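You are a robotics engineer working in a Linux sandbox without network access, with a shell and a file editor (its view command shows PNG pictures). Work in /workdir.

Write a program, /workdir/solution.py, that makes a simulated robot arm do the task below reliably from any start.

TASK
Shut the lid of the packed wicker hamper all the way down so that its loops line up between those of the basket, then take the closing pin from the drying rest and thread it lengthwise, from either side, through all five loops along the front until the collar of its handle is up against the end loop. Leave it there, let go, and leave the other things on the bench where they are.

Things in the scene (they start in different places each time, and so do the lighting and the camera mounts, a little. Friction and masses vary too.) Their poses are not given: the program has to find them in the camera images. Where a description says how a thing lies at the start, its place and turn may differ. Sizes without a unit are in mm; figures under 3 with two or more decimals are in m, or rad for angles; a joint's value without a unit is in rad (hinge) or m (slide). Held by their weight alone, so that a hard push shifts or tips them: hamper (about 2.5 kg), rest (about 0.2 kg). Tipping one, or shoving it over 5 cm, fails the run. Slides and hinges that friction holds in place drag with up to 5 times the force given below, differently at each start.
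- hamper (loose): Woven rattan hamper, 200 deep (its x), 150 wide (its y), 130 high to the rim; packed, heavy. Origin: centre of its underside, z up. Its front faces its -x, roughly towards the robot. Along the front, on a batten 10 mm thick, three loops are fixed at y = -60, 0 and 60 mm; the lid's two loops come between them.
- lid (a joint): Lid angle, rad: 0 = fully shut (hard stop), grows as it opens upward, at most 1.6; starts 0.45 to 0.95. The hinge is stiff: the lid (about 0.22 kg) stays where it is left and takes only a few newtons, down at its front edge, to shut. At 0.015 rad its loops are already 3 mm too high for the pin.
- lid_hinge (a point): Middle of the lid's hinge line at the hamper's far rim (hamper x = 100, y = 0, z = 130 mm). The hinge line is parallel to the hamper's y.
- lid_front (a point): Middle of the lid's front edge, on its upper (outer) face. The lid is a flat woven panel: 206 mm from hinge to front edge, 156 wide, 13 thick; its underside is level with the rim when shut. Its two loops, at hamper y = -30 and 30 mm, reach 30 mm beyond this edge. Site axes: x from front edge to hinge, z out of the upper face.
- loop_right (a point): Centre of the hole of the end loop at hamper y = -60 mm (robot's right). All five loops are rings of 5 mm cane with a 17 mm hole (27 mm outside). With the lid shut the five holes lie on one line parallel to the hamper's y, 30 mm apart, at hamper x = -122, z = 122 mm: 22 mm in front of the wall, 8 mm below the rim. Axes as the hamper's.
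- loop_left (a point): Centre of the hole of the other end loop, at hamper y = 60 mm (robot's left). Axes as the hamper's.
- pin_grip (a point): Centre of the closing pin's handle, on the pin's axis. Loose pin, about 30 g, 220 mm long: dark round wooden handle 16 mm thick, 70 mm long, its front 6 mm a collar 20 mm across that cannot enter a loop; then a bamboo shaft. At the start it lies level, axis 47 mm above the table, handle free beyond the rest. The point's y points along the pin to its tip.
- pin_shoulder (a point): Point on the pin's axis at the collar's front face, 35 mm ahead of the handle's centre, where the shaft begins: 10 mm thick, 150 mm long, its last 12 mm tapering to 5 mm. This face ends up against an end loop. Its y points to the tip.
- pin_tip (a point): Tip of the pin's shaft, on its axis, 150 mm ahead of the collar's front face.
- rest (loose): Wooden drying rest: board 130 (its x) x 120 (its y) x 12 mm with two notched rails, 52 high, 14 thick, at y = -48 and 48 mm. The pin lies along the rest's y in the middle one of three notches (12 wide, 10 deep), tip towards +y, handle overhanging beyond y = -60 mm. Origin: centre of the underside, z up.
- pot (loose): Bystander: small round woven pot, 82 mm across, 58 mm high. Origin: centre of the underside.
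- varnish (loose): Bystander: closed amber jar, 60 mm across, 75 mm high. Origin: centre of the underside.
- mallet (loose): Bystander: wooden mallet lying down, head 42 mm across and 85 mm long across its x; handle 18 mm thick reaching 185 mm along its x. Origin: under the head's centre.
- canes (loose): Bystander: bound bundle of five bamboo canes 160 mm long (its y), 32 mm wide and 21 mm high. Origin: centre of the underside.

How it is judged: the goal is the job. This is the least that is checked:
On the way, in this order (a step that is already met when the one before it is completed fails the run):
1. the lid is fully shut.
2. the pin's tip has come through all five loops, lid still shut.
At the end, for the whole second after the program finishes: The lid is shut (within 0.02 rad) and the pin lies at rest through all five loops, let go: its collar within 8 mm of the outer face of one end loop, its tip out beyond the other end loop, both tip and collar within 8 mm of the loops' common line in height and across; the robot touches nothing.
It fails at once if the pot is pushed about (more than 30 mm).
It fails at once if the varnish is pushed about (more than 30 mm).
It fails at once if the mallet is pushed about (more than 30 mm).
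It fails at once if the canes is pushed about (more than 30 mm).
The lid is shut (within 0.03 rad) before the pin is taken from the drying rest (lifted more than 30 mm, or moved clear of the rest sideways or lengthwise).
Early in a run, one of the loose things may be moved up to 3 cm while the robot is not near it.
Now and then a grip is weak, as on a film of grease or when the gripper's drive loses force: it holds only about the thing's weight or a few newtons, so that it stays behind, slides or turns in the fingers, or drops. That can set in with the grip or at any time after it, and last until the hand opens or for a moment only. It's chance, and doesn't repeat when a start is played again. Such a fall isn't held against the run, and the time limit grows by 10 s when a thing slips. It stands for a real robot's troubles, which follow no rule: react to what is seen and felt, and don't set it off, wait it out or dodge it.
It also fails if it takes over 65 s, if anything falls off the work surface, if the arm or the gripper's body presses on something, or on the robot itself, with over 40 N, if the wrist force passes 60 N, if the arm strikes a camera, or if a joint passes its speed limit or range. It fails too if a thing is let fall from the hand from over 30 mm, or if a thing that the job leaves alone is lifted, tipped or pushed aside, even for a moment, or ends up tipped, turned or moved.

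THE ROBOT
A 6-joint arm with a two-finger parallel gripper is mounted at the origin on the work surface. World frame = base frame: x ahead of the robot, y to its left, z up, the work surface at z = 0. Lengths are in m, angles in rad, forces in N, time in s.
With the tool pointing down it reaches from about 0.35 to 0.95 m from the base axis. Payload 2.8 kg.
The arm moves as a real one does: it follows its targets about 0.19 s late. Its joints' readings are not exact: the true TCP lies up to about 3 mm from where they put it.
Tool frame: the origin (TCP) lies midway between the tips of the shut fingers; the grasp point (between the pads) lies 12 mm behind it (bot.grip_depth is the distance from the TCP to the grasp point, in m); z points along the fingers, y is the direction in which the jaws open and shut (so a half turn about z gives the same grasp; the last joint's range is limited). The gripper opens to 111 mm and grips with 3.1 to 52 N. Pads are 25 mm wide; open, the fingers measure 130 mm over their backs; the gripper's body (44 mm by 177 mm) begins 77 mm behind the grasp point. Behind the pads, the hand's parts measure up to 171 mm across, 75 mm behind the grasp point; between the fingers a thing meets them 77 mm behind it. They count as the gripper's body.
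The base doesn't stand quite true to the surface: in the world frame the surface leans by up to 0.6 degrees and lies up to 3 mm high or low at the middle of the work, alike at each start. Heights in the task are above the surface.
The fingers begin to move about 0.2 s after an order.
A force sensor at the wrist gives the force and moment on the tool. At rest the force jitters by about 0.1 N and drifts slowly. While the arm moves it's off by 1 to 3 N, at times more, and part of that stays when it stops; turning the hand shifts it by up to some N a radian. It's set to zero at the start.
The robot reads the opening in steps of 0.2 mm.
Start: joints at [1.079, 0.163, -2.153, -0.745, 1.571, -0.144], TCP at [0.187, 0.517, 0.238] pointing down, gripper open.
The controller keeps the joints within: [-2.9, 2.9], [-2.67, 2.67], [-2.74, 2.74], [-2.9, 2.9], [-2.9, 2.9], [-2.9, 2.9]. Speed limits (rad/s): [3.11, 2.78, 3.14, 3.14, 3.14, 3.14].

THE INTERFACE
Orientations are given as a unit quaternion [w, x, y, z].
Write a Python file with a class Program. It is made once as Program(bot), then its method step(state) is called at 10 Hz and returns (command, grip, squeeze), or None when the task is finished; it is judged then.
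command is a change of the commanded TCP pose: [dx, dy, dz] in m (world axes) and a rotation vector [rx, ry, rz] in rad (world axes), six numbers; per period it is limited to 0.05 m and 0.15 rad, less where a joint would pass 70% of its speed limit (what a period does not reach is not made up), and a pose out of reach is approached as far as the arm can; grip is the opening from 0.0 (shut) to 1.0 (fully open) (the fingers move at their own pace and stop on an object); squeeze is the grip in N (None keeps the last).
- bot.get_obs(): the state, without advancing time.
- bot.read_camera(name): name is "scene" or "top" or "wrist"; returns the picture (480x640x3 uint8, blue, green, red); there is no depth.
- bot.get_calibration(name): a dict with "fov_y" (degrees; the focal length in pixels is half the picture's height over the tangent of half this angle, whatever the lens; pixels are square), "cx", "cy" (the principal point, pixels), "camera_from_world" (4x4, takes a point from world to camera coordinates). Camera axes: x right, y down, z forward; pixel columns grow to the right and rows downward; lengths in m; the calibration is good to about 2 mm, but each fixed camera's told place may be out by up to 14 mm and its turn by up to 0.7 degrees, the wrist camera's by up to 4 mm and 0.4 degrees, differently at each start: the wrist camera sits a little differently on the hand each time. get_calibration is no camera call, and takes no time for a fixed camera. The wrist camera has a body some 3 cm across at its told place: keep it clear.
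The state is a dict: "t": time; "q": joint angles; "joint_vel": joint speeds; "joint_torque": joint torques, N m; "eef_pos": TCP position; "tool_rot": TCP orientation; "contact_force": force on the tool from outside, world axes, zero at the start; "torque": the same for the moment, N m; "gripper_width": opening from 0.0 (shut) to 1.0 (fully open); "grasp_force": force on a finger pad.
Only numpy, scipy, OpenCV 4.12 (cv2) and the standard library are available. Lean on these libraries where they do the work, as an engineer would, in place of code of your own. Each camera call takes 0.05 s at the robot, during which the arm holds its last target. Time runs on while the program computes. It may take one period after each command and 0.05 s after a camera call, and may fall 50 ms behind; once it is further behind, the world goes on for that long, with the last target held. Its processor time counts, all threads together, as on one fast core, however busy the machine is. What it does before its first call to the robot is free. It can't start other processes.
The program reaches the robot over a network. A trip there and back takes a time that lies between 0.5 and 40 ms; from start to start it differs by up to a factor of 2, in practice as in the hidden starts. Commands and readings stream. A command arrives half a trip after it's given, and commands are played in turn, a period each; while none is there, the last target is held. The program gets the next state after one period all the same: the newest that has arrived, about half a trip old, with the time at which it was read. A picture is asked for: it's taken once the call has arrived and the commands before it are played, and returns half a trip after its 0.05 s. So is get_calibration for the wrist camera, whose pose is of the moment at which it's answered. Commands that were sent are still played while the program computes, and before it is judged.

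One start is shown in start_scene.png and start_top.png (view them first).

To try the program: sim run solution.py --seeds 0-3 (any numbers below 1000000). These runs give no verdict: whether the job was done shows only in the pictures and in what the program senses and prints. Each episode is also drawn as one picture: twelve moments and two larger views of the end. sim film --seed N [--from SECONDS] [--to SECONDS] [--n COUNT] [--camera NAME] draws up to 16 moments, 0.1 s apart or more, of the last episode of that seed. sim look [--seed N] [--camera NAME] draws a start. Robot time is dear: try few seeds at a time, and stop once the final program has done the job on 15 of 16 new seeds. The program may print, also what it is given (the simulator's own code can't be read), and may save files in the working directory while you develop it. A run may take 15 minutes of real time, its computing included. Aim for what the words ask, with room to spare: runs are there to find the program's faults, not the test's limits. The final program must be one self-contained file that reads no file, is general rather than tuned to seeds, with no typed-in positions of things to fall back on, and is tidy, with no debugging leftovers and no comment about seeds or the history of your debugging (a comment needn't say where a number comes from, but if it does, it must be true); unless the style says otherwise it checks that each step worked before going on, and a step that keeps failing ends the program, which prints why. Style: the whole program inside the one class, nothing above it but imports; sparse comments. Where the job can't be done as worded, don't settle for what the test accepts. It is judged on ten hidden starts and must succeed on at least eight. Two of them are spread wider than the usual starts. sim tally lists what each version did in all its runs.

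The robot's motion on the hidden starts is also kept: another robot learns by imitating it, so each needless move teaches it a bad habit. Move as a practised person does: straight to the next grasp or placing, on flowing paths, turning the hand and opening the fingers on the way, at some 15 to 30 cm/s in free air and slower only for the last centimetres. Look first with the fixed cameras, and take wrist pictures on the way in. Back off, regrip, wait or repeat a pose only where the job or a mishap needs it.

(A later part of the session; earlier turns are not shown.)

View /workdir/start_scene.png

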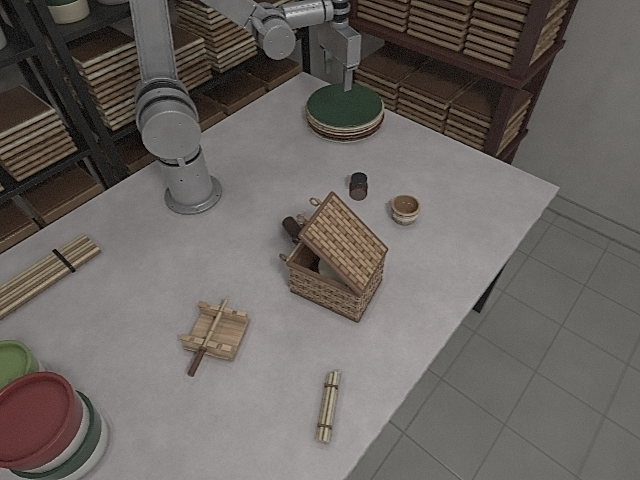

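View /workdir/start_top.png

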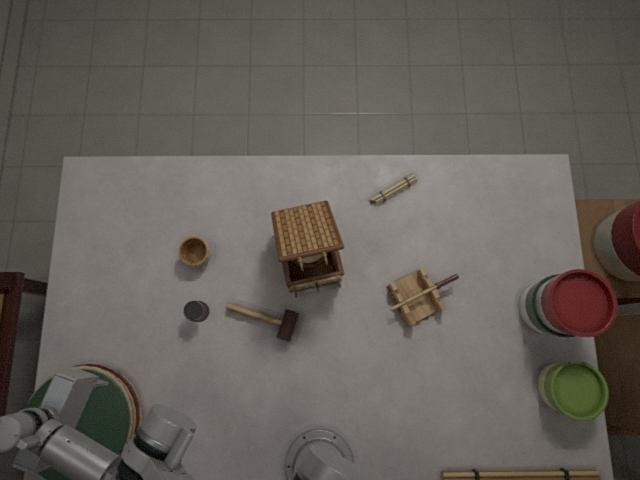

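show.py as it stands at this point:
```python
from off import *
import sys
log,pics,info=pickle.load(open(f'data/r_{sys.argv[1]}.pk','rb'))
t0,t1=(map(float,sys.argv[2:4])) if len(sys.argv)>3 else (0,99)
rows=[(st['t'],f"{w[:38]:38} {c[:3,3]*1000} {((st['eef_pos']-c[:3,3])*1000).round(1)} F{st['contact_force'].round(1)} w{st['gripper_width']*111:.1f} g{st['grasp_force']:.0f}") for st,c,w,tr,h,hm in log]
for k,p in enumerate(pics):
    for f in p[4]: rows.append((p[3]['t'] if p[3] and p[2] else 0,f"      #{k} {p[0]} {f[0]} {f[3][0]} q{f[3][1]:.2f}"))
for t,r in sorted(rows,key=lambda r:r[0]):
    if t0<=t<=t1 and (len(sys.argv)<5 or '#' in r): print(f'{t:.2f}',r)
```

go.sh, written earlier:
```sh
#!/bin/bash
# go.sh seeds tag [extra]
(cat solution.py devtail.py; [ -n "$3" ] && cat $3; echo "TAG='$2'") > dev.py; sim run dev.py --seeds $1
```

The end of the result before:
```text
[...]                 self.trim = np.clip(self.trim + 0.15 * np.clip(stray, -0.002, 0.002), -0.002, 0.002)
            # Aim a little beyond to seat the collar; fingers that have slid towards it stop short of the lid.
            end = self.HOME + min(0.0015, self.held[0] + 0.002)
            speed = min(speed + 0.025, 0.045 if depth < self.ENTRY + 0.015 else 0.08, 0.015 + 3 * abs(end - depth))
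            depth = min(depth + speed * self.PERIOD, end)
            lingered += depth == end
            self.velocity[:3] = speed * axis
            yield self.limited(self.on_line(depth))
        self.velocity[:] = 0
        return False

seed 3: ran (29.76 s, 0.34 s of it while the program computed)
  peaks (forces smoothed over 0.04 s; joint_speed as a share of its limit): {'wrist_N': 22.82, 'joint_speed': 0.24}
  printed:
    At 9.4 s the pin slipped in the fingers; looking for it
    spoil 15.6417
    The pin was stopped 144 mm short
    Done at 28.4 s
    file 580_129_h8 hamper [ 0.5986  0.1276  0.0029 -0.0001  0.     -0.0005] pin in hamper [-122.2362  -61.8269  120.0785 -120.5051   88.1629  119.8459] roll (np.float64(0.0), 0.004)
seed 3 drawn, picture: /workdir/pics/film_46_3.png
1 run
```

```bash
cd /workdir && python3 show.py 580_129_h8 8.5 11 | cut -c1-150; python3 show.py 593_24_h5 10 11.5 | cut -c1-150;  python3 show.py 580_129_h8 26.8 30 | cut -c1-150
```

View /workdir/pics/film_46_3.png

```text
8.53 pick_pin/grip                          [ 564.6059 -394.9185   39.0503] [-0.1  1.2  3.9] F[ 0.1 -0.5 -0.7] w38.0 g0
8.63 pick_pin/grip                          [ 564.6059 -394.9185   39.0503] [-0.1  1.1  0.8] F[-0.1  0.3 -0.8] w38.0 g0
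8.73 pick_pin/grip                          [ 564.6059 -394.9185   39.0503] [0.3 0.6 0.9] F[-0.1  0.1 -0.5] w30.3 g0
8.83 pick_pin/grip                          [ 564.6059 -394.9185   39.0503] [0.5 0.4 1.2] F[-0.4  0.   0. ] w18.6 g0
8.93 pick_pin/grip                          [ 564.6059 -394.9185   39.0503] [0.5 0.4 1.2] F[-0.2  0.3 -0.3] w15.5 g25
9.03 carry_pin/reach                        [ 564.6059 -394.9185   48.0503] [ 0.5  0.4 -7.8] F[-0.2  0.4 -0.8] w15.5 g25
9.08       #12 wrist refit_pin [ 0.005   0.0006  0.0109 -0.0041  0.0068] q0.94
9.08       #12 wrist grip [ 0.005   0.0006  0.0109 -0.0045  0.0065] q0.95
9.18 carry_pin/reach                        [ 564.6059 -394.9185   62.0503] [  0.5   0.3 -21.8] F[-0.2  0.1 -0.6] w15.5 g18
9.28 carry_pin/reach                        [ 564.6059 -394.9185   76.0503] [  0.5   0.4 -35.1] F[-0.1 -0.3 -0.5] w15.5 g18
9.38 recover_pin/halt                       [ 564.6059 -394.9185   80.2503] [ -0.3   1.  -32.4] F[-1.1 -0.2 -2. ] w15.5 g18
9.43       #13 wrist check_grip [ 0.0048  0.0006  0.0101 -0.003   0.0569] q0.96
9.53 recover_pin/halt                       [ 564.6059 -394.9185   81.5103] [ 1.7 -1.  -9.4] F[-0.5 -0.6  1.4] w15.5 g25
9.63 recover_pin/set_down/lower             [ 564.6059 -394.9185   73.7703] [ 2.1 -1.4  7.2] F[-0.6  0.   0.3] w15.5 g25
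9.73 recover_pin/set_down/lower             [ 564.6059 -394.9185   63.7703] [ 1.5 -0.8 18.7] F[ 0.  -0.4 -0.2] w15.5 g25
9.83 recover_pin/set_down/lower             [ 564.6059 -394.9185   53.7703] [ 1.4 -0.7 28.1] F[-0.1 -0.7  0.5] w15.5 g25
9.93 recover_pin/set_down/lower             [ 564.6059 -394.9185   45.2775] [ 1.4 -0.7 30.7] F[-0.8 -1.   1. ] w15.5 g25
10.03 recover_pin/set_down/lower             [ 564.6059 -394.9185   39.7536] [ 1.1 -0.4 24.7] F[-0.7  1.2 -1.3] w15.5 g25
10.13 recover_pin/set_down/lower             [ 564.6059 -394.9185   39.0503] [ 0.1  0.3 13.2] F[-0.8  0.2 -0.6] w15.5 g25
10.23 recover_pin/release                    [ 564.6059 -394.9185   39.0503] [-0.2  0.8  4.8] F[ 0.7 -1.7  1.4] w15.5 g25
10.33 recover_pin/release                    [ 564.6059 -394.9185   39.0503] [-0.2  0.7  1.3] F[-1.4  0.3  6.1] w15.5 g25
10.43 recover_pin/release                    [ 564.6059 -394.9185   39.0503] [0.2 0.4 1.2] F[-1.6  1.2  4.9] w15.5 g25
10.53 recover_pin/reach                      [ 564.6059 -394.9185   47.347 ] [ 0.2  0.3 -7.1] F[-0.4  0.1 -0.2] w23.0 g0
10.63 recover_pin/reach                      [ 564.6059 -394.9185   64.6437] [  0.2   0.4 -24.4] F[-0.7  0.3 -0.3] w26.5 g0
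10.73 recover_pin/reach                      [ 564.6059 -394.9185   90.9404] [  0.3   0.2 -50. ] F[ 0.6 -0.2 -1. ] w27.0 g0
10.83 recover_pin/reach                      [ 564.6059 -394.9185  117.0439] [ -0.8   1.2 -68.8] F[-1.4  1.2 -2. ] w27.0 g0
10.93 recover_pin/reach                      [ 564.6059 -394.9185  140.5702] [ -0.3   0.8 -72.1] F[-0.1 -0.7  0.2] w27.0 g0
10.01 pick_pin/grip                          [ 526.5677 -391.0984   40.1465] [0.2 0.5 1. ] F[ 0.5 -0.2  0.4] w30.3 g0
10.11 pick_pin/grip                          [ 526.5677 -391.0984   40.1465] [0.4 0.3 1.1] F[ 0.5  0.2 -0.2] w18.6 g0
10.21 pick_pin/grip                          [ 526.5677 -391.0984   40.1465] [0.4 0.3 1.1] F[0.4 0.1 0. ] w15.5 g25
10.31 carry_pin/reach                        [ 526.5677 -391.0984   49.1465] [ 0.4  0.3 -7.8] F[ 0.4  0.2 -0. ] w15.5 g25
10.36       #14 wrist refit_pin [ 0.0042  0.0008  0.0102 -0.0007  0.0025] q0.91
10.36       #14 wrist grip [ 0.0042  0.0009  0.0104 -0.0012 -0.0044] q0.94
10.46 carry_pin/reach                        [ 526.5677 -391.0984   63.1465] [  0.4   0.3 -21.8] F[ 0.1  0.3 -0.1] w15.5 g25
10.56 carry_pin/reach                        [ 526.5677 -391.0984   77.1465] [  0.2   0.2 -35.1] F[ 0.9 -0.5 -1.2] w15.5 g25
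10.66 carry_pin/reach                        [ 526.5677 -391.0984   91.1465] [ -0.6   0.9 -42. ] F[-0.3 -0.2 -1.4] w15.5 g25
10.71       #15 wrist check_grip [ 0.0042  0.0008  0.0103 -0.0017  0.0033] q0.95
10.81 carry_pin/reach                        [ 523.2937 -385.2148  101.794 ] [  4.7  -6.8 -28.4] F[ 1.  -1.2 -0.7] w15.5 g25
10.97 carry_pin/reach                        [ 516.3742 -373.6538  108.6594] [ 11.3 -18.  -19.1] F[ 1.  -0.   0.3] w15.5 g25
11.07 recover_pin/halt                       [ 514.2983 -370.1855  110.719 ] [ 12.5 -20.7 -13.1] F[0.9 0.8 1.1] w15.5 g25
11.12       #17 wrist check_grip [0.0028 0.0011 0.0071 0.0026 0.1015] q0.67
11.12       #17 wrist check_grip [0.0037 0.0007 0.0067 0.0041 0.2009] q0.75
11.12       #17 wrist check_grip [-0.0019  0.0016  0.0075  0.0026 -0.1543] q0.37
11.12       #17 wrist check_grip [0.0038 0.0007 0.0067 0.0036 0.2103] q0.79
11.12       #17 wrist check_grip [0.0077 0.0009 0.0104 0.0001 0.3995] q0.75
11.12       #17 wrist check_grip [ 0.0021  0.0003  0.0045 -0.0037  0.6911] q0.42
11.12       #17 wrist check_grip [ 0.007   0.      0.01   -0.0033  0.9879] q0.49
11.12       #17 wrist check_grip [ 0.0061 -0.0005  0.0128 -0.003   1.2369] q0.34
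11.28 recover_pin/halt                       [ 513.6756 -369.145   111.3369] [  2.9 -11.2  -0.7] F[-0.2 -0.1  0.9] w15.5 g25
11.38 recover_pin/set_down                   [ 513.3411 -368.5862  120.9284] [ 1.8 -7.3 -9.2] F[-1.   0.7 -0.4] w15.5 g25
11.47 recover_pin/set_down                   [ 513.4081 -368.6981  139.4689] [  0.3  -3.1 -28.3] F[ 1.2  0.7 -1.1] w15.5 g25
26.86 thread_pin/push_pin                    [477.1535  26.8793 113.35  ] [-0.3 -7.8 -0. ] F[-0.2 -0.5 -0.5] w15.5 g25
26.96 thread_pin/push_pin                    [477.1535  26.8793 113.35  ] [-0.5 -4.  -0. ] F[ 0.3 -0.2 -1. ] w15.5 g25
27.06 let_go/release                         [477.1535  26.8793 113.35  ] [-0.6 -1.4  0. ] F[ 0.3 -0.4 -0.9] w15.5 g25
27.11       #48 wrist check_grip [ 0.0049  0.0007  0.0114 -0.0046  0.0102] q0.96
27.21 let_go/release                         [477.1535  26.8793 113.35  ] [-0.7 -0.1  0. ] F[-0.2 -2.7 -0.4] w15.5 g25
27.31 let_go/release                         [477.1535  26.8793 113.35  ] [-0.7 -0.1 -0. ] F[-0.5 -3.5 -0.3] w15.5 g25
27.41 let_go/reach                           [477.1535  26.8594 122.3499] [-0.7  0.2 -9. ] F[-0.1 -0.3 -0.6] w23.0 g0
27.51 let_go/reach                           [477.1535  26.8211 139.6386] [ -0.7   0.4 -26.3] F[-0.  -0.2 -0.9] w26.5 g0
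27.61 let_go/reach                           [477.1535  26.7887 154.2737] [ -1.9   0.6 -39.4] F[ 1.7 -0.5 -2.1] w27.0 g0
27.71 let_go/reach                           [477.1535  26.7623 166.2099] [ -2.2   0.6 -42. ] F[ 0.1 -1.4  0. ] w27.0 g0
27.81 let_go/reach                           [477.1535  26.742  175.3742] [ -0.7   0.5 -35.1] F[ 0.8 -1.9  0.2] w27.0 g0
27.91 let_go/reach                           [477.1535  26.7281 181.6256] [  0.2   0.4 -26.1] F[ 1.1  1.3 -1.8] w27.0 g0
28.01 let_go/reach                           [477.1535  26.7243 183.3498] [  0.4   0.4 -16.1] F[ 0.1  0.  -1.5] w27.0 g0
28.11 let_go/halt                            [477.1535  26.7232 183.867 ] [ 0.4  0.4 -8.1] F[ 0.3 -0.6 -0.4] w27.0 g0
28.21 let_go/halt                            [477.1535  26.7228 184.0222] [ 0.3  0.4 -3.4] F[ 0.1 -0.5 -0.6] w27.0 g0
28.31                                        [477.1535  26.7228 184.0222] [ 0.1  0.6 -1.7] F[ 0.1  0.1 -0.5] w27.0 g0
28.36       #49 wrist refit_pin [0.476  0.0309 0.123  1.5592 0.0021] q0.75
28.36       #49 wrist refit_pin [0.476  0.0309 0.123  1.5579 0.0018] q0.72
28.36       #49 wrist refit_pin [0.476  0.0309 0.123  1.5592 0.0021] q0.75
```

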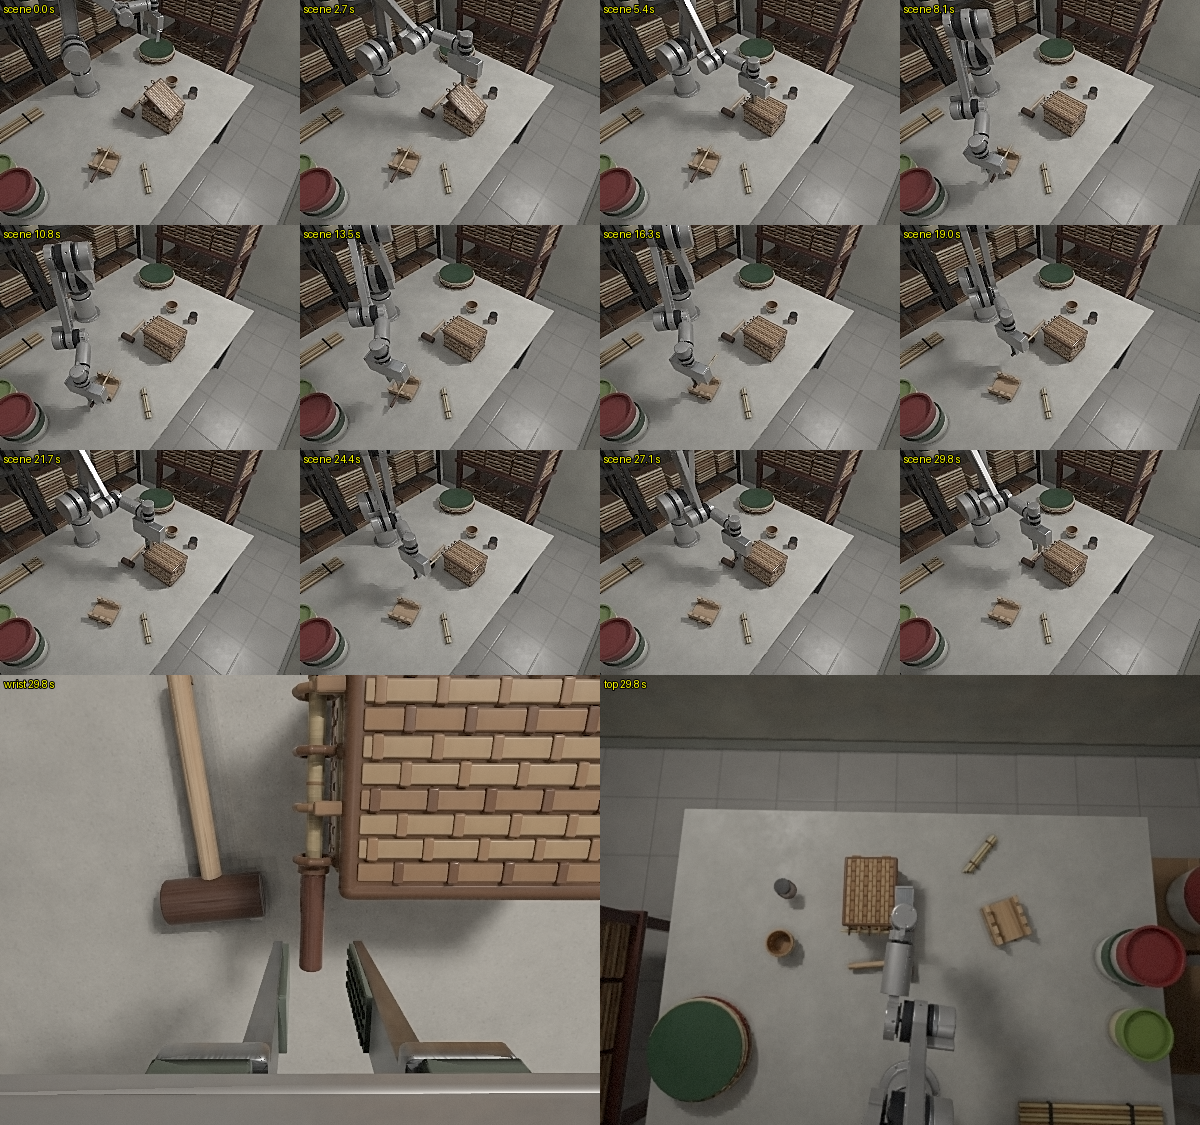

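```bash
cd /workdir && python3 -m pyflakes solution.py 2>&1 | head; awk 'length>120' solution.py; for n in $(grep -oP '(?<=def )\w+' solution.py | sort -u) $(grep -oP '^    \K[A-Z_]+(?= =)' solution.py); do c=$(grep -cw $n solution.py); [ $c -lt 2 ] && echo unused $n; done; grep -n '#' solution.py; sim run solution.py --seeds 200-203
```

```text
unused __init__
29:    WEIGHTS = np.repeat([1, 0.22], 3)  # a radian of turn counts as 0.22 m of travel
30:    MIN_SPAN = 0.19  # shoulder to wrist, with the elbow just short of its limit
36:    # Hamper y of the handle's centre with the tip at the first loop, and with the collar against it.
38:    # Edges of the left fingertip when wide open, each running with the finger on its right in the picture.
85:    # ----------------------------------------------------------------- the job
163:                    # The sideways part of the correction must be over before the fingers land.
241:        # Draw back first if turning the pin could swing its tip into the hamper.
255:        # What has slipped so far is made up for; only further turning counts.
284:            # The first samples give the sensor's zero. A tip caught on a loop swings the hamper with about 3 N.
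301:            # Aim a little beyond to seat the collar; fingers that have slid towards it stop short of the lid.
330:    # ----------------------------------------------------------------- mishaps
343:            # The pin cannot turn any more, and a poor picture is no sign of a slip.
354:            # The loops guide the pin now: only its slide in the fingers matters.
400:        # The handle swings down about the tip, so that a drooping pin is turned level by the bench.
447:    # ------------------------------------------------------------------ motion
549:    # ---------------------------------------------------------------- geometry
616:    # ---------------------------------------------------------------- pictures
635:        # The picture is from the start of the call's 0.05 s.
696:    # ---------------------------------------------------------- finding things
803:        # The hamper's frame has the handle's colour.
829:    # --------------------------------------------------------- outline fitting
seed 200: ran (18.74 s, 0.08 s of it while the program computed)
  peaks (forces smoothed over 0.04 s; joint_speed as a share of its limit): {'wrist_N': 29.63, 'joint_speed': 0.25}
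  printed:
    Done at 17.4 s
seed 201: ran (17.01 s, 0.11 s of it while the program computed)
  peaks (forces smoothed over 0.04 s; joint_speed as a share of its limit): {'wrist_N': 20.2, 'joint_speed': 0.23}
  printed:
    Done at 15.7 s
seed 202: ran (16.78 s, 0.09 s of it while the program computed)
  peaks (forces smoothed over 0.04 s; joint_speed as a share of its limit): {'wrist_N': 21.83, 'joint_speed': 0.25}
  printed:
    Done at 15.5 s
seed 203: ran (17.96 s, 0.08 s of it while the program computed)
  peaks (forces smoothed over 0.04 s; joint_speed as a share of its limit): {'wrist_N': 20.99, 'joint_speed': 0.24}
  printed:
    Done at 16.7 s
seed 200 drawn, picture: /workdir/pics/film_50_200.png
seed 201 drawn, picture: /workdir/pics/film_50_201.png
seed 202 drawn, picture: /workdir/pics/film_50_202.png
seed 203 drawn, picture: /workdir/pics/film_50_203.png
4 run
```

```bash
cd /workdir && cat > ends.py <<'E'
import cv2,sys,glob,numpy as np
T=[]
for s in sys.argv[1:]:
    f=max(glob.glob(f'pics/film_*_{s}.png'),key=lambda f:int(f.split('_')[1]));im=cv2.imread(f)[675:]
    T.append(cv2.putText(im.copy(),s,(10,50),0,1,(0,255,255),2))
while len(T)%2:T.append(T[0]*0)
cv2.imwrite('a.png',np.vstack([np.hstack(T[i:i+2]) for i in range(0,len(T),2)]))
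E
python3 ends.py 200 201 202 203
```

View /workdir/a.png

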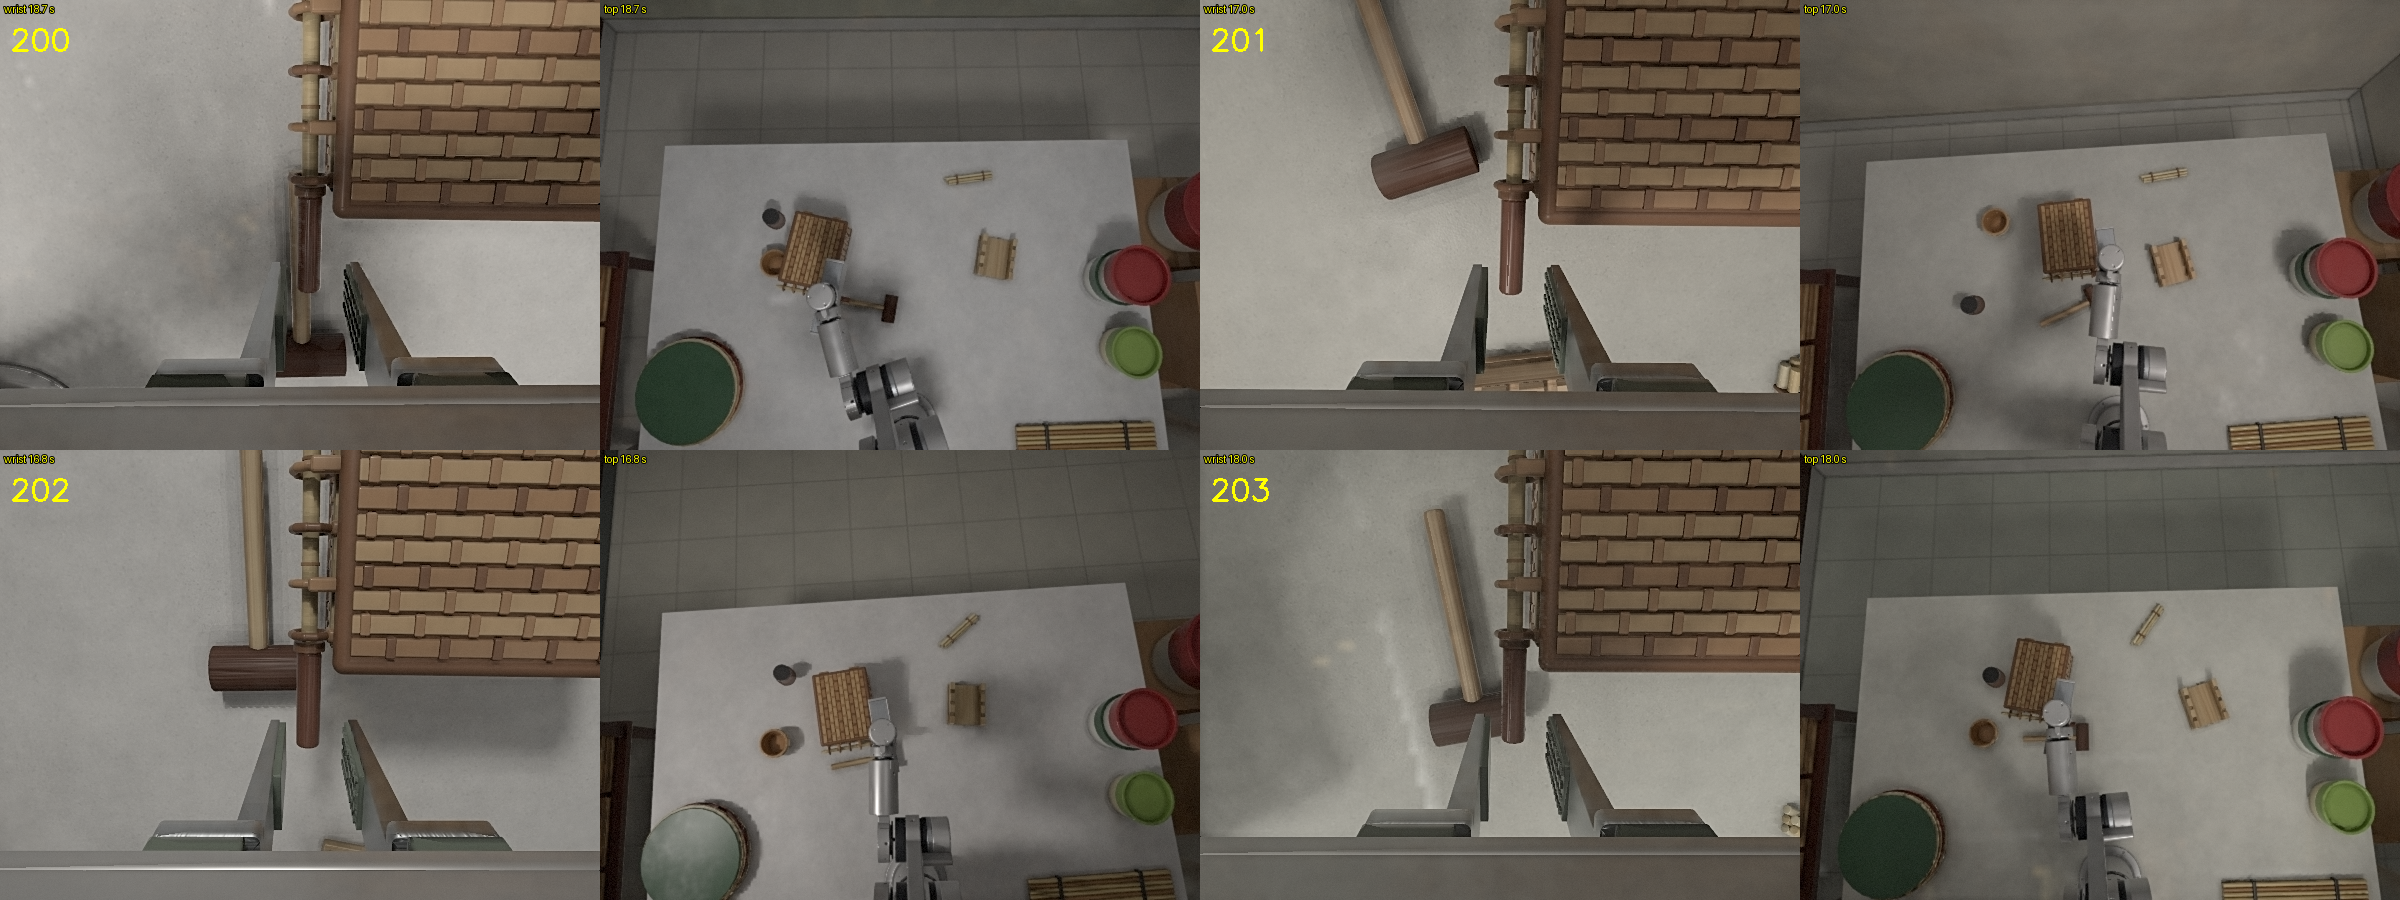

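```bash
cd /workdir && sim run solution.py --seeds 204-209 | grep -v drawn; python3 ends.py 204 205 206 207 208 209
```

View /workdir/a.png

```text
seed 204: ran (17.44 s, 0.09 s of it while the program computed)
  peaks (forces smoothed over 0.04 s; joint_speed as a share of its limit): {'wrist_N': 21.25, 'joint_speed': 0.27}
  printed:
    Done at 16.1 s
seed 205: ran (18.33 s, 0.1 s of it while the program computed)
  peaks (forces smoothed over 0.04 s; joint_speed as a share of its limit): {'wrist_N': 22.8, 'joint_speed': 0.22}
  printed:
    Done at 17.0 s
seed 206: ran (18.19 s, 0.08 s of it while the program computed)
  peaks (forces smoothed over 0.04 s; joint_speed as a share of its limit): {'wrist_N': 24.3, 'joint_speed': 0.22}
  printed:
    Done at 16.9 s
seed 207: ran (22.98 s, 0.18 s of it while the program computed)
  peaks (forces smoothed over 0.04 s; joint_speed as a share of its limit): {'wrist_N': 26.91, 'joint_speed': 0.23}
  printed:
    At 10.1 s the pin left the fingers; looking for it
    Done at 21.7 s
seed 208: ran (8.26 s, 0.23 s of it while the program computed)
  peaks (forces smoothed over 0.04 s; joint_speed as a share of its limit): {'wrist_N': 16.84, 'joint_speed': 0.24}
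  printed:
    Stopped at 6.8 s: the wrist camera has lost the hamper
seed 209: ran (16.83 s, 0.08 s of it while the program computed)
  peaks (forces smoothed over 0.04 s; joint_speed as a share of its limit): {'wrist_N': 22.74, 'joint_speed': 0.21}
  printed:
    Done at 15.5 s
6 run
```

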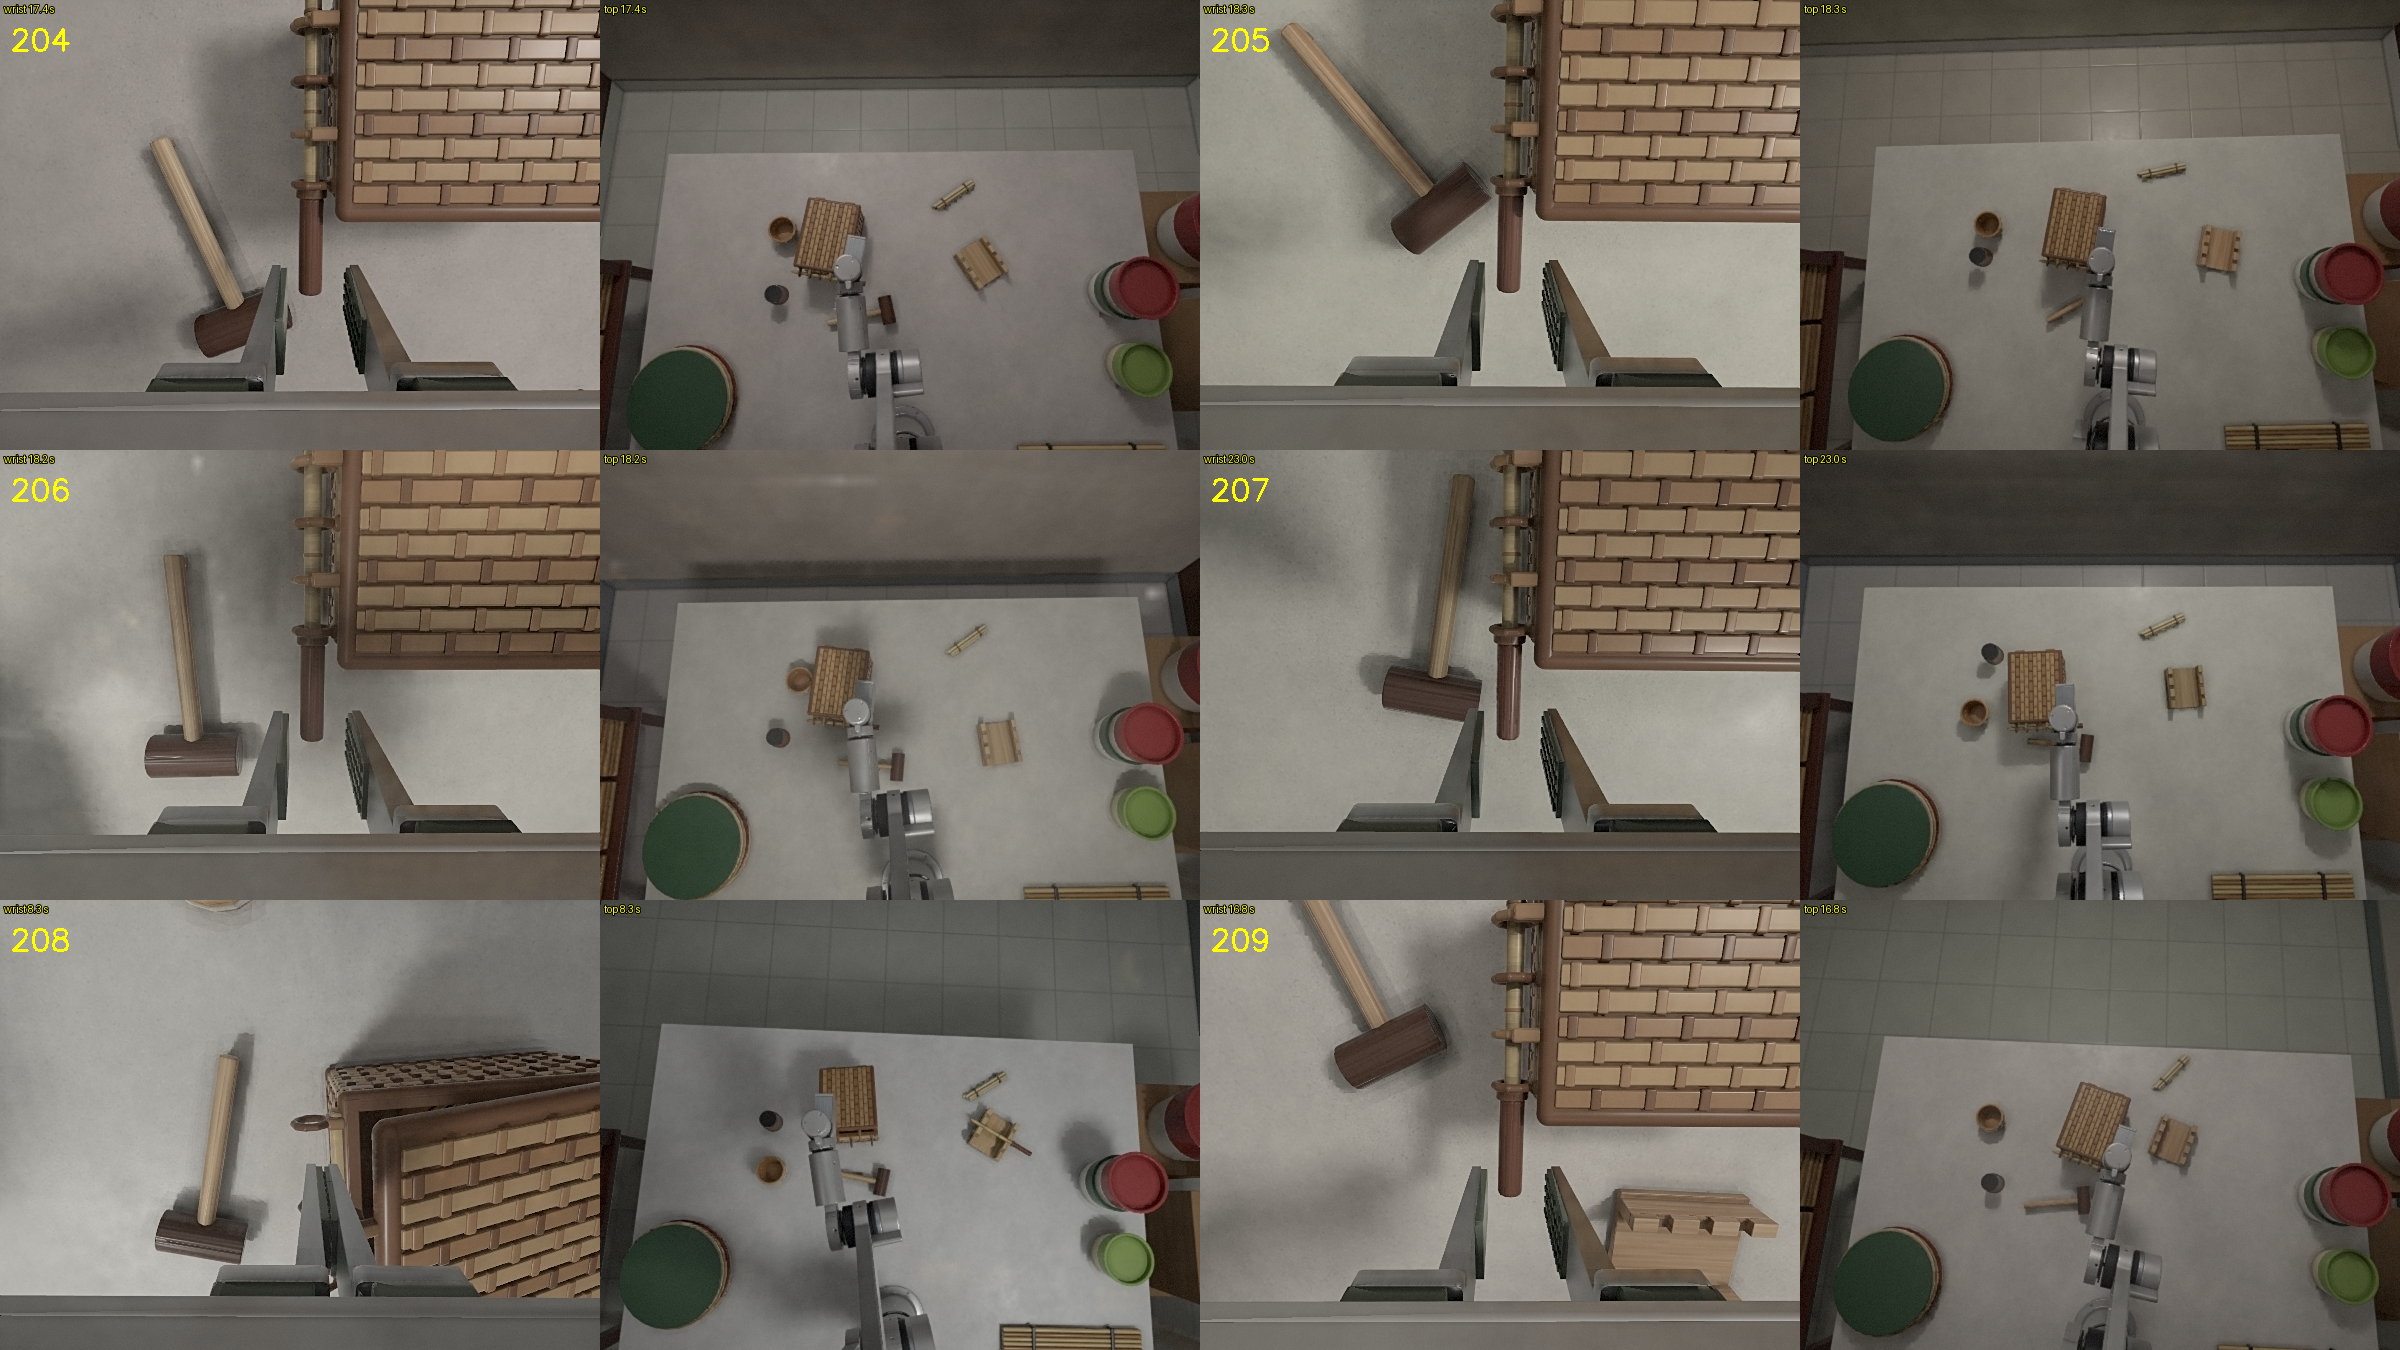

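```bash
cd /workdir && ./go.sh 208 k; f=$(ls data | grep _k.pk | sed 's/r_//;s/.pk//'); python3 show.py $f 0 9 | cut -c1-150
```

View /workdir/pics/film_51_208.png

```text
seed 208: ran (8.24 s, 0.21 s of it while the program computed)
  peaks (forces smoothed over 0.04 s; joint_speed as a share of its limit): {'wrist_N': 17.94, 'joint_speed': 0.24}
  printed:
    Stopped at 6.8 s: the wrist camera has lost the hamper
    file 578_214_k hamper [0.5741 0.2082 0.001  0.0215 0.     0.0008] pin in hamper [ -50.8086 -564.8693   46.4324   26.9711 -436.6105   46.325 ] roll 0
seed 208 drawn, picture: /workdir/pics/film_57_208.png
1 run
0.00 shut_lid/reach                         [194.5024 511.6619 238.2387] [-7.3  5.  -0.4] F[0. 0. 0.] w111.0 g0
0.00       #2 wrist survey [ 0.0001 -0.003   0.0017] q0.77
0.00       #2 wrist <genexpr> [ 0.5707  0.207   0.0004  0.0079  0.9126 -0.0003] q0.73
0.00       #2 wrist <genexpr> [ 0.5725  0.2044  0.0002  0.0262  0.6627 -0.0001] q0.62
0.00       #2 wrist <genexpr> [ 0.57    0.2066 -0.0002  0.235   0.4396  0.0001] q0.43
0.00       #2 wrist <genexpr> [ 0.5851  0.2211  0.0003  0.0181  0.3578 -0.0001] q0.65
0.00       #2 wrist <genexpr> [ 0.581   0.2227  0.0015 -0.0252  0.9278 -0.0001] q0.63
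0.00       #2 wrist <genexpr> [ 0.581   0.2226  0.0014 -0.0277  0.9283 -0.0001] q0.64
0.33 shut_lid/reach                         [209.0487 501.6123 239.0428] [-21.8  15.1  -1.2] F[-0.  -0.1 -0.1] w111.0 g0
0.42 shut_lid/reach                         [230.8682 486.538  240.2491] [-41.3  29.3  -2.4] F[-1.8  0.2 -0.7] w111.0 g0
0.53 shut_lid/reach                         [253.4958 470.9053 241.5   ] [-53.5  40.2  -2.1] F[ 0.3 -0.4  2. ] w103.5 g0
0.62 shut_lid/reach                         [276.1234 455.2727 242.7509] [-59.6  45.2  -1.9] F[ 0.9  2.1 -0. ] w91.7 g0
0.72 shut_lid/reach                         [298.7511 439.64   244.0018] [-61.4  47.4  -1.1] F[-0.3  0.1  0.9] w79.4 g0
0.82 shut_lid/reach                         [321.3787 424.0074 245.2527] [-61.4  48.5  -0.2] F[-0.4 -0.6  0.2] w67.2 g0
0.93 shut_lid/reach                         [344.0063 408.3747 246.5036] [-61.3  48.6  -0. ] F[ 1.9 -1.4  0.7] w54.8 g0
1.02 shut_lid/reach                         [366.6339 392.7421 247.7545] [-61.3  48.4  -0.2] F[ 1.8 -1.2 -0.1] w42.4 g0
1.12 shut_lid/reach                         [389.2615 377.1095 249.0055] [-62.5  47.1  -2. ] F[-1.4  1.4 -0. ] w30.3 g0
1.23 shut_lid/reach                         [411.8892 361.4768 250.2564] [-64.2  45.5  -3.4] F[-1.2 -0.4  0. ] w17.9 g0
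1.32 shut_lid/reach                         [434.5168 345.8442 251.5073] [-64.   45.7  -0.7] F[ 3.  -0.9  0. ] w5.5 g0
1.43 shut_lid/reach                         [455.7007 328.427  252.773 ] [-62.3  47.8   0.8] F[0.2 0.7 1.4] w0.7 g0
1.48       #3 wrist <genexpr> [ 0.5705  0.207  -0.0002  0.02    0.3578  0.0002] q0.86
1.58 shut_lid/reach                         [476.8847 311.0097 254.0387] [-52.   42.9   0.5] F[ 0.  -0.2 -0.7] w0.4 g0
1.68 shut_lid/reach                         [497.1883 294.3163 255.2519] [-56.2  47.1   0. ] F[-0.5  0.2  0.7] w0.4 g0
1.78 shut_lid/swing_lid/reach               [509.3589 276.8618 253.7642] [-49.1  49.4   3.2] F[-0.3  2.  -1.8] w0.4 g0
1.83       #4 wrist <genexpr> [ 0.576   0.208  -0.0001  0.0201  0.3578  0.0002] q0.67
1.93 shut_lid/swing_lid/reach               [517.3597 258.8123 250.831 ] [-29.9  44.8   7.3] F[1.8 2.  1.2] w0.4 g0
2.03 shut_lid/swing_lid/reach               [525.3606 240.7627 247.8978] [-26.   49.2   9.4] F[ 0.6 -0.   0.1] w0.4 g0
2.13 shut_lid/swing_lid/reach               [530.7233 222.4599 242.6528] [-21.9  51.3  12.3] F[-0.4 -0.8 -0.9] w0.4 g0
2.18       #5 wrist <genexpr> [0.5741 0.2082 0.001  0.0215 0.3007 0.0008] q0.61
2.18       #5 wrist <genexpr> [0.5726 0.2083 0.0011 0.0235 0.4478 0.0009] q0.55
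2.28 shut_lid/swing_lid/reach               [535.3764 206.5786 238.1017] [-13.7  44.4  15.4] F[-6.9  8.7  5. ] w0.4 g4
2.38 shut_lid/swing_lid/reach               [539.3116 193.1479 234.2528] [-10.4  45.7  19. ] F[-3.8  9.3  7.2] w0.4 g4
2.48 shut_lid/swing_lid                     [535.0902 190.1967 226.3688] [-1.4 32.9 22.7] F[ 0.7  0.  -1.6] w0.4 g0
2.54       #6 wrist <genexpr> [0.5895 0.18   0.003  0.0684 0.2761 0.0009] q0.56
2.64 shut_lid/swing_lid                     [529.9304 188.6554 217.139 ] [ 9.6 13.7 25.2] F[-2.3  2.8  4.7] w0.4 g2
2.74 shut_lid/swing_lid                     [524.7252 187.8282 206.9977] [13.8  8.3 29.2] F[-2.9  4.9  5.8] w0.4 g3
2.79       #7 wrist <genexpr> [0.5994 0.1618 0.0021 0.0724 0.1968 0.0008] q0.42
2.89 shut_lid/swing_lid                     [520.0949 187.371  196.6082] [13.4  4.8 28.9] F[-8.3  2.4 11.1] w0.4 g5
2.99 shut_lid/swing_lid                     [516.1152 187.1065 185.9672] [14.3  3.9 33. ] F[-9.5  0.5 12.8] w0.4 g5
3.09 shut_lid/swing_lid                     [512.8322 186.9464 175.0991] [13.2  3.1 34.8] F[-7.6  1.6  9.5] w0.4 g5
3.19 shut_lid/swing_lid                     [510.2753 186.8466 164.0421] [11.4  2.4 35.2] F[-7.6  1.6  9.4] w0.4 g5
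3.29 shut_lid/swing_lid                     [508.9608 186.796  156.4226] [ 9.   1.6 31.8] F[-7.7  1.4  7.7] w0.4 g5
3.39 shut_lid/swing_lid                     [508.2939 186.7704 151.4416] [ 6.6  1.  25.7] F[-6.5 -0.9  6.3] w0.4 g5
3.49 shut_lid/swing_lid                     [507.94   186.7572 148.1947] [ 4.5  0.5 18.8] F[-6.6  1.2  5.2] w0.4 g5
3.59 shut_lid/swing_lid                     [507.7477 186.7503 146.1283] [ 3.2  0.2 13.1] F[-6.8  0.8  4.7] w0.4 g5
3.69 shut_lid/press_lid                     [507.7477 186.7503 145.1283] [2.4 0.  9.1] F[-7.1  0.3  5. ] w0.4 g5
3.79 shut_lid/press_lid                     [507.7477 186.7503 144.1283] [ 2. -0.  7.] F[-6.2  1.3  4.6] w0.4 g5
3.89 shut_lid/press_lid                     [507.7477 186.7503 143.1283] [ 1.9 -0.1  6.1] F[-6.5  1.   4. ] w0.4 g5
3.99 shut_lid/press_lid                     [507.7477 186.7503 142.1283] [ 1.9 -0.1  5.9] F[-6.4  0.7  5. ] w0.4 g5
4.09 shut_lid/press_lid                     [507.7477 186.7503 141.1283] [ 1.9 -0.   5.9] F[-6.4  0.6  4.9] w0.4 g5
4.19 shut_lid/press_lid                     [507.7477 186.7503 140.1283] [ 2.  -0.1  6. ] F[-6.5  0.4  4.7] w0.4 g6
4.29 shut_lid/press_lid                     [507.7477 186.7503 139.1283] [ 1.9 -0.1  5.9] F[-6.6  0.9  4.4] w0.4 g6
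4.39 shut_lid/press_lid                     [507.7477 186.7503 138.1283] [ 2.  -0.1  5.9] F[-6.3  1.1  4. ] w0.4 g6
4.49 shut_lid/press_lid                     [507.7477 186.7503 137.1283] [ 2.  -0.   5.9] F[-6.6  0.7  4.2] w0.4 g6
4.59 shut_lid/press_lid                     [507.7477 186.7503 136.1283] [ 2.  -0.1  5.9] F[-7.   0.1  4.3] w0.4 g6
4.69 shut_lid/press_lid                     [507.7477 186.7503 135.1283] [ 2.  -0.1  5.9] F[-6.6  0.6  4. ] w0.4 g6
4.79 shut_lid/press_lid                     [507.7477 186.7503 134.1283] [ 1.9 -0.   5.9] F[-6.3  0.8  4. ] w0.4 g6
4.89 shut_lid/press_lid                     [507.7477 186.7503 133.1283] [ 2.  -0.   5.9] F[-6.4  0.4  4.1] w0.4 g6
4.99 shut_lid/press_lid                     [507.7477 186.7503 132.1283] [ 1.9 -0.1  5.8] F[-6.6  0.8  3.6] w0.4 g6
5.09 shut_lid/press_lid                     [507.7477 186.7503 131.1283] [ 1.9 -0.1  5.8] F[-6.5  0.7  4.1] w0.4 g6
5.19 shut_lid/press_lid                     [507.7477 186.7503 130.1283] [ 2.  -0.1  5.9] F[-6.4  1.2  4.4] w0.4 g6
5.29 shut_lid/press_lid                     [507.7477 186.7503 129.1283] [2.2 0.  6.2] F[-7.   0.5  6.7] w0.4 g7
5.39 shut_lid/press_lid                     [507.7477 186.7503 128.1283] [2.4 0.  6.3] F[-5.9  1.   4.7] w0.4 g7
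5.49 shut_lid/press_lid                     [507.7477 186.7503 127.1283] [ 2.6 -0.1  6.5] F[-6.9  0.9  8.9] w0.4 g15
5.59 shut_lid/press_lid                     [507.7477 186.7503 132.0329] [ 3.2 -0.   1.2] F[-8.   1.3 14.3] w0.4 g15
5.69 shut_lid/reach                         [507.7477 186.7503 141.0329] [ 3.7  0.1 -8.1] F[-8.7  0.9 17. ] w0.4 g16
5.74       #8 wrist measure_hamper [ 0.56    0.1622  0.0014 -0.0161  0.0354  0.0004] q0.18
5.74       #8 wrist measure_hamper [ 0.5402  0.1622  0.0028 -0.0028  0.1653  0.0002] q0.17
5.92 shut_lid/reach                         [507.7477 186.7503 156.0329] [  3.4  -0.  -23.1] F[5.  2.3 7.2] w0.4 g15
6.02 shut_lid/reach                         [507.7477 186.7503 169.3145] [  0.3  -1.2 -35.7] F[ 3.5 -2.8 -7.8] w0.4 g12
6.12 shut_lid/reach                         [507.7477 186.7503 179.8653] [ -3.3  -1.8 -39.5] F[ 0.1  2.1 -2.2] w0.4 g1
6.22 shut_lid/reach                         [507.7477 186.7503 187.5868] [ -2.1  -1.5 -32.7] F[ 0.8 -0.4  1.2] w0.4 g0
6.32 shut_lid/reach                         [507.7477 186.7503 192.0329] [ -1.1  -1.4 -23.6] F[ 1.4 -0.3  0.4] w0.4 g0
6.42 shut_lid/halt                          [507.7477 186.7503 193.3668] [ -1.   -1.3 -14.7] F[0.8 0.7 1.4] w0.4 g0
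6.52 shut_lid/halt                          [507.7477 186.7503 193.7669] [-0.7 -1.2 -7.9] F[-0.9  0.1  0.2] w0.4 g0
6.62 shut_lid/halt                          [507.7477 186.7503 193.887 ] [-0.1 -1.1 -3.4] F[-0.1  0.3  0.3] w0.4 g0
6.72 shut_lid/halt                          [507.7477 186.7503 193.923 ] [ 0.1 -1.1 -1.6] F[-0.2  0.2  0. ] w0.4 g0
6.82                                        [507.7477 186.7503 193.923 ] [ 0.2 -1.1 -1. ] F[ 0.   0.1 -0.1] w0.4 g0
6.88       #9 wrist measure_hamper [ 0.6113  0.1611  0.0009 -0.0311 -0.0063  0.0001] q0.22
6.88       #9 wrist measure_hamper [ 0.6274  0.1565 -0.0002 -0.0217  0.15   -0.0009] q0.30
```

```text
The path /workdir/pics/film_51_208.png does not exist. Please provide a valid path.
```

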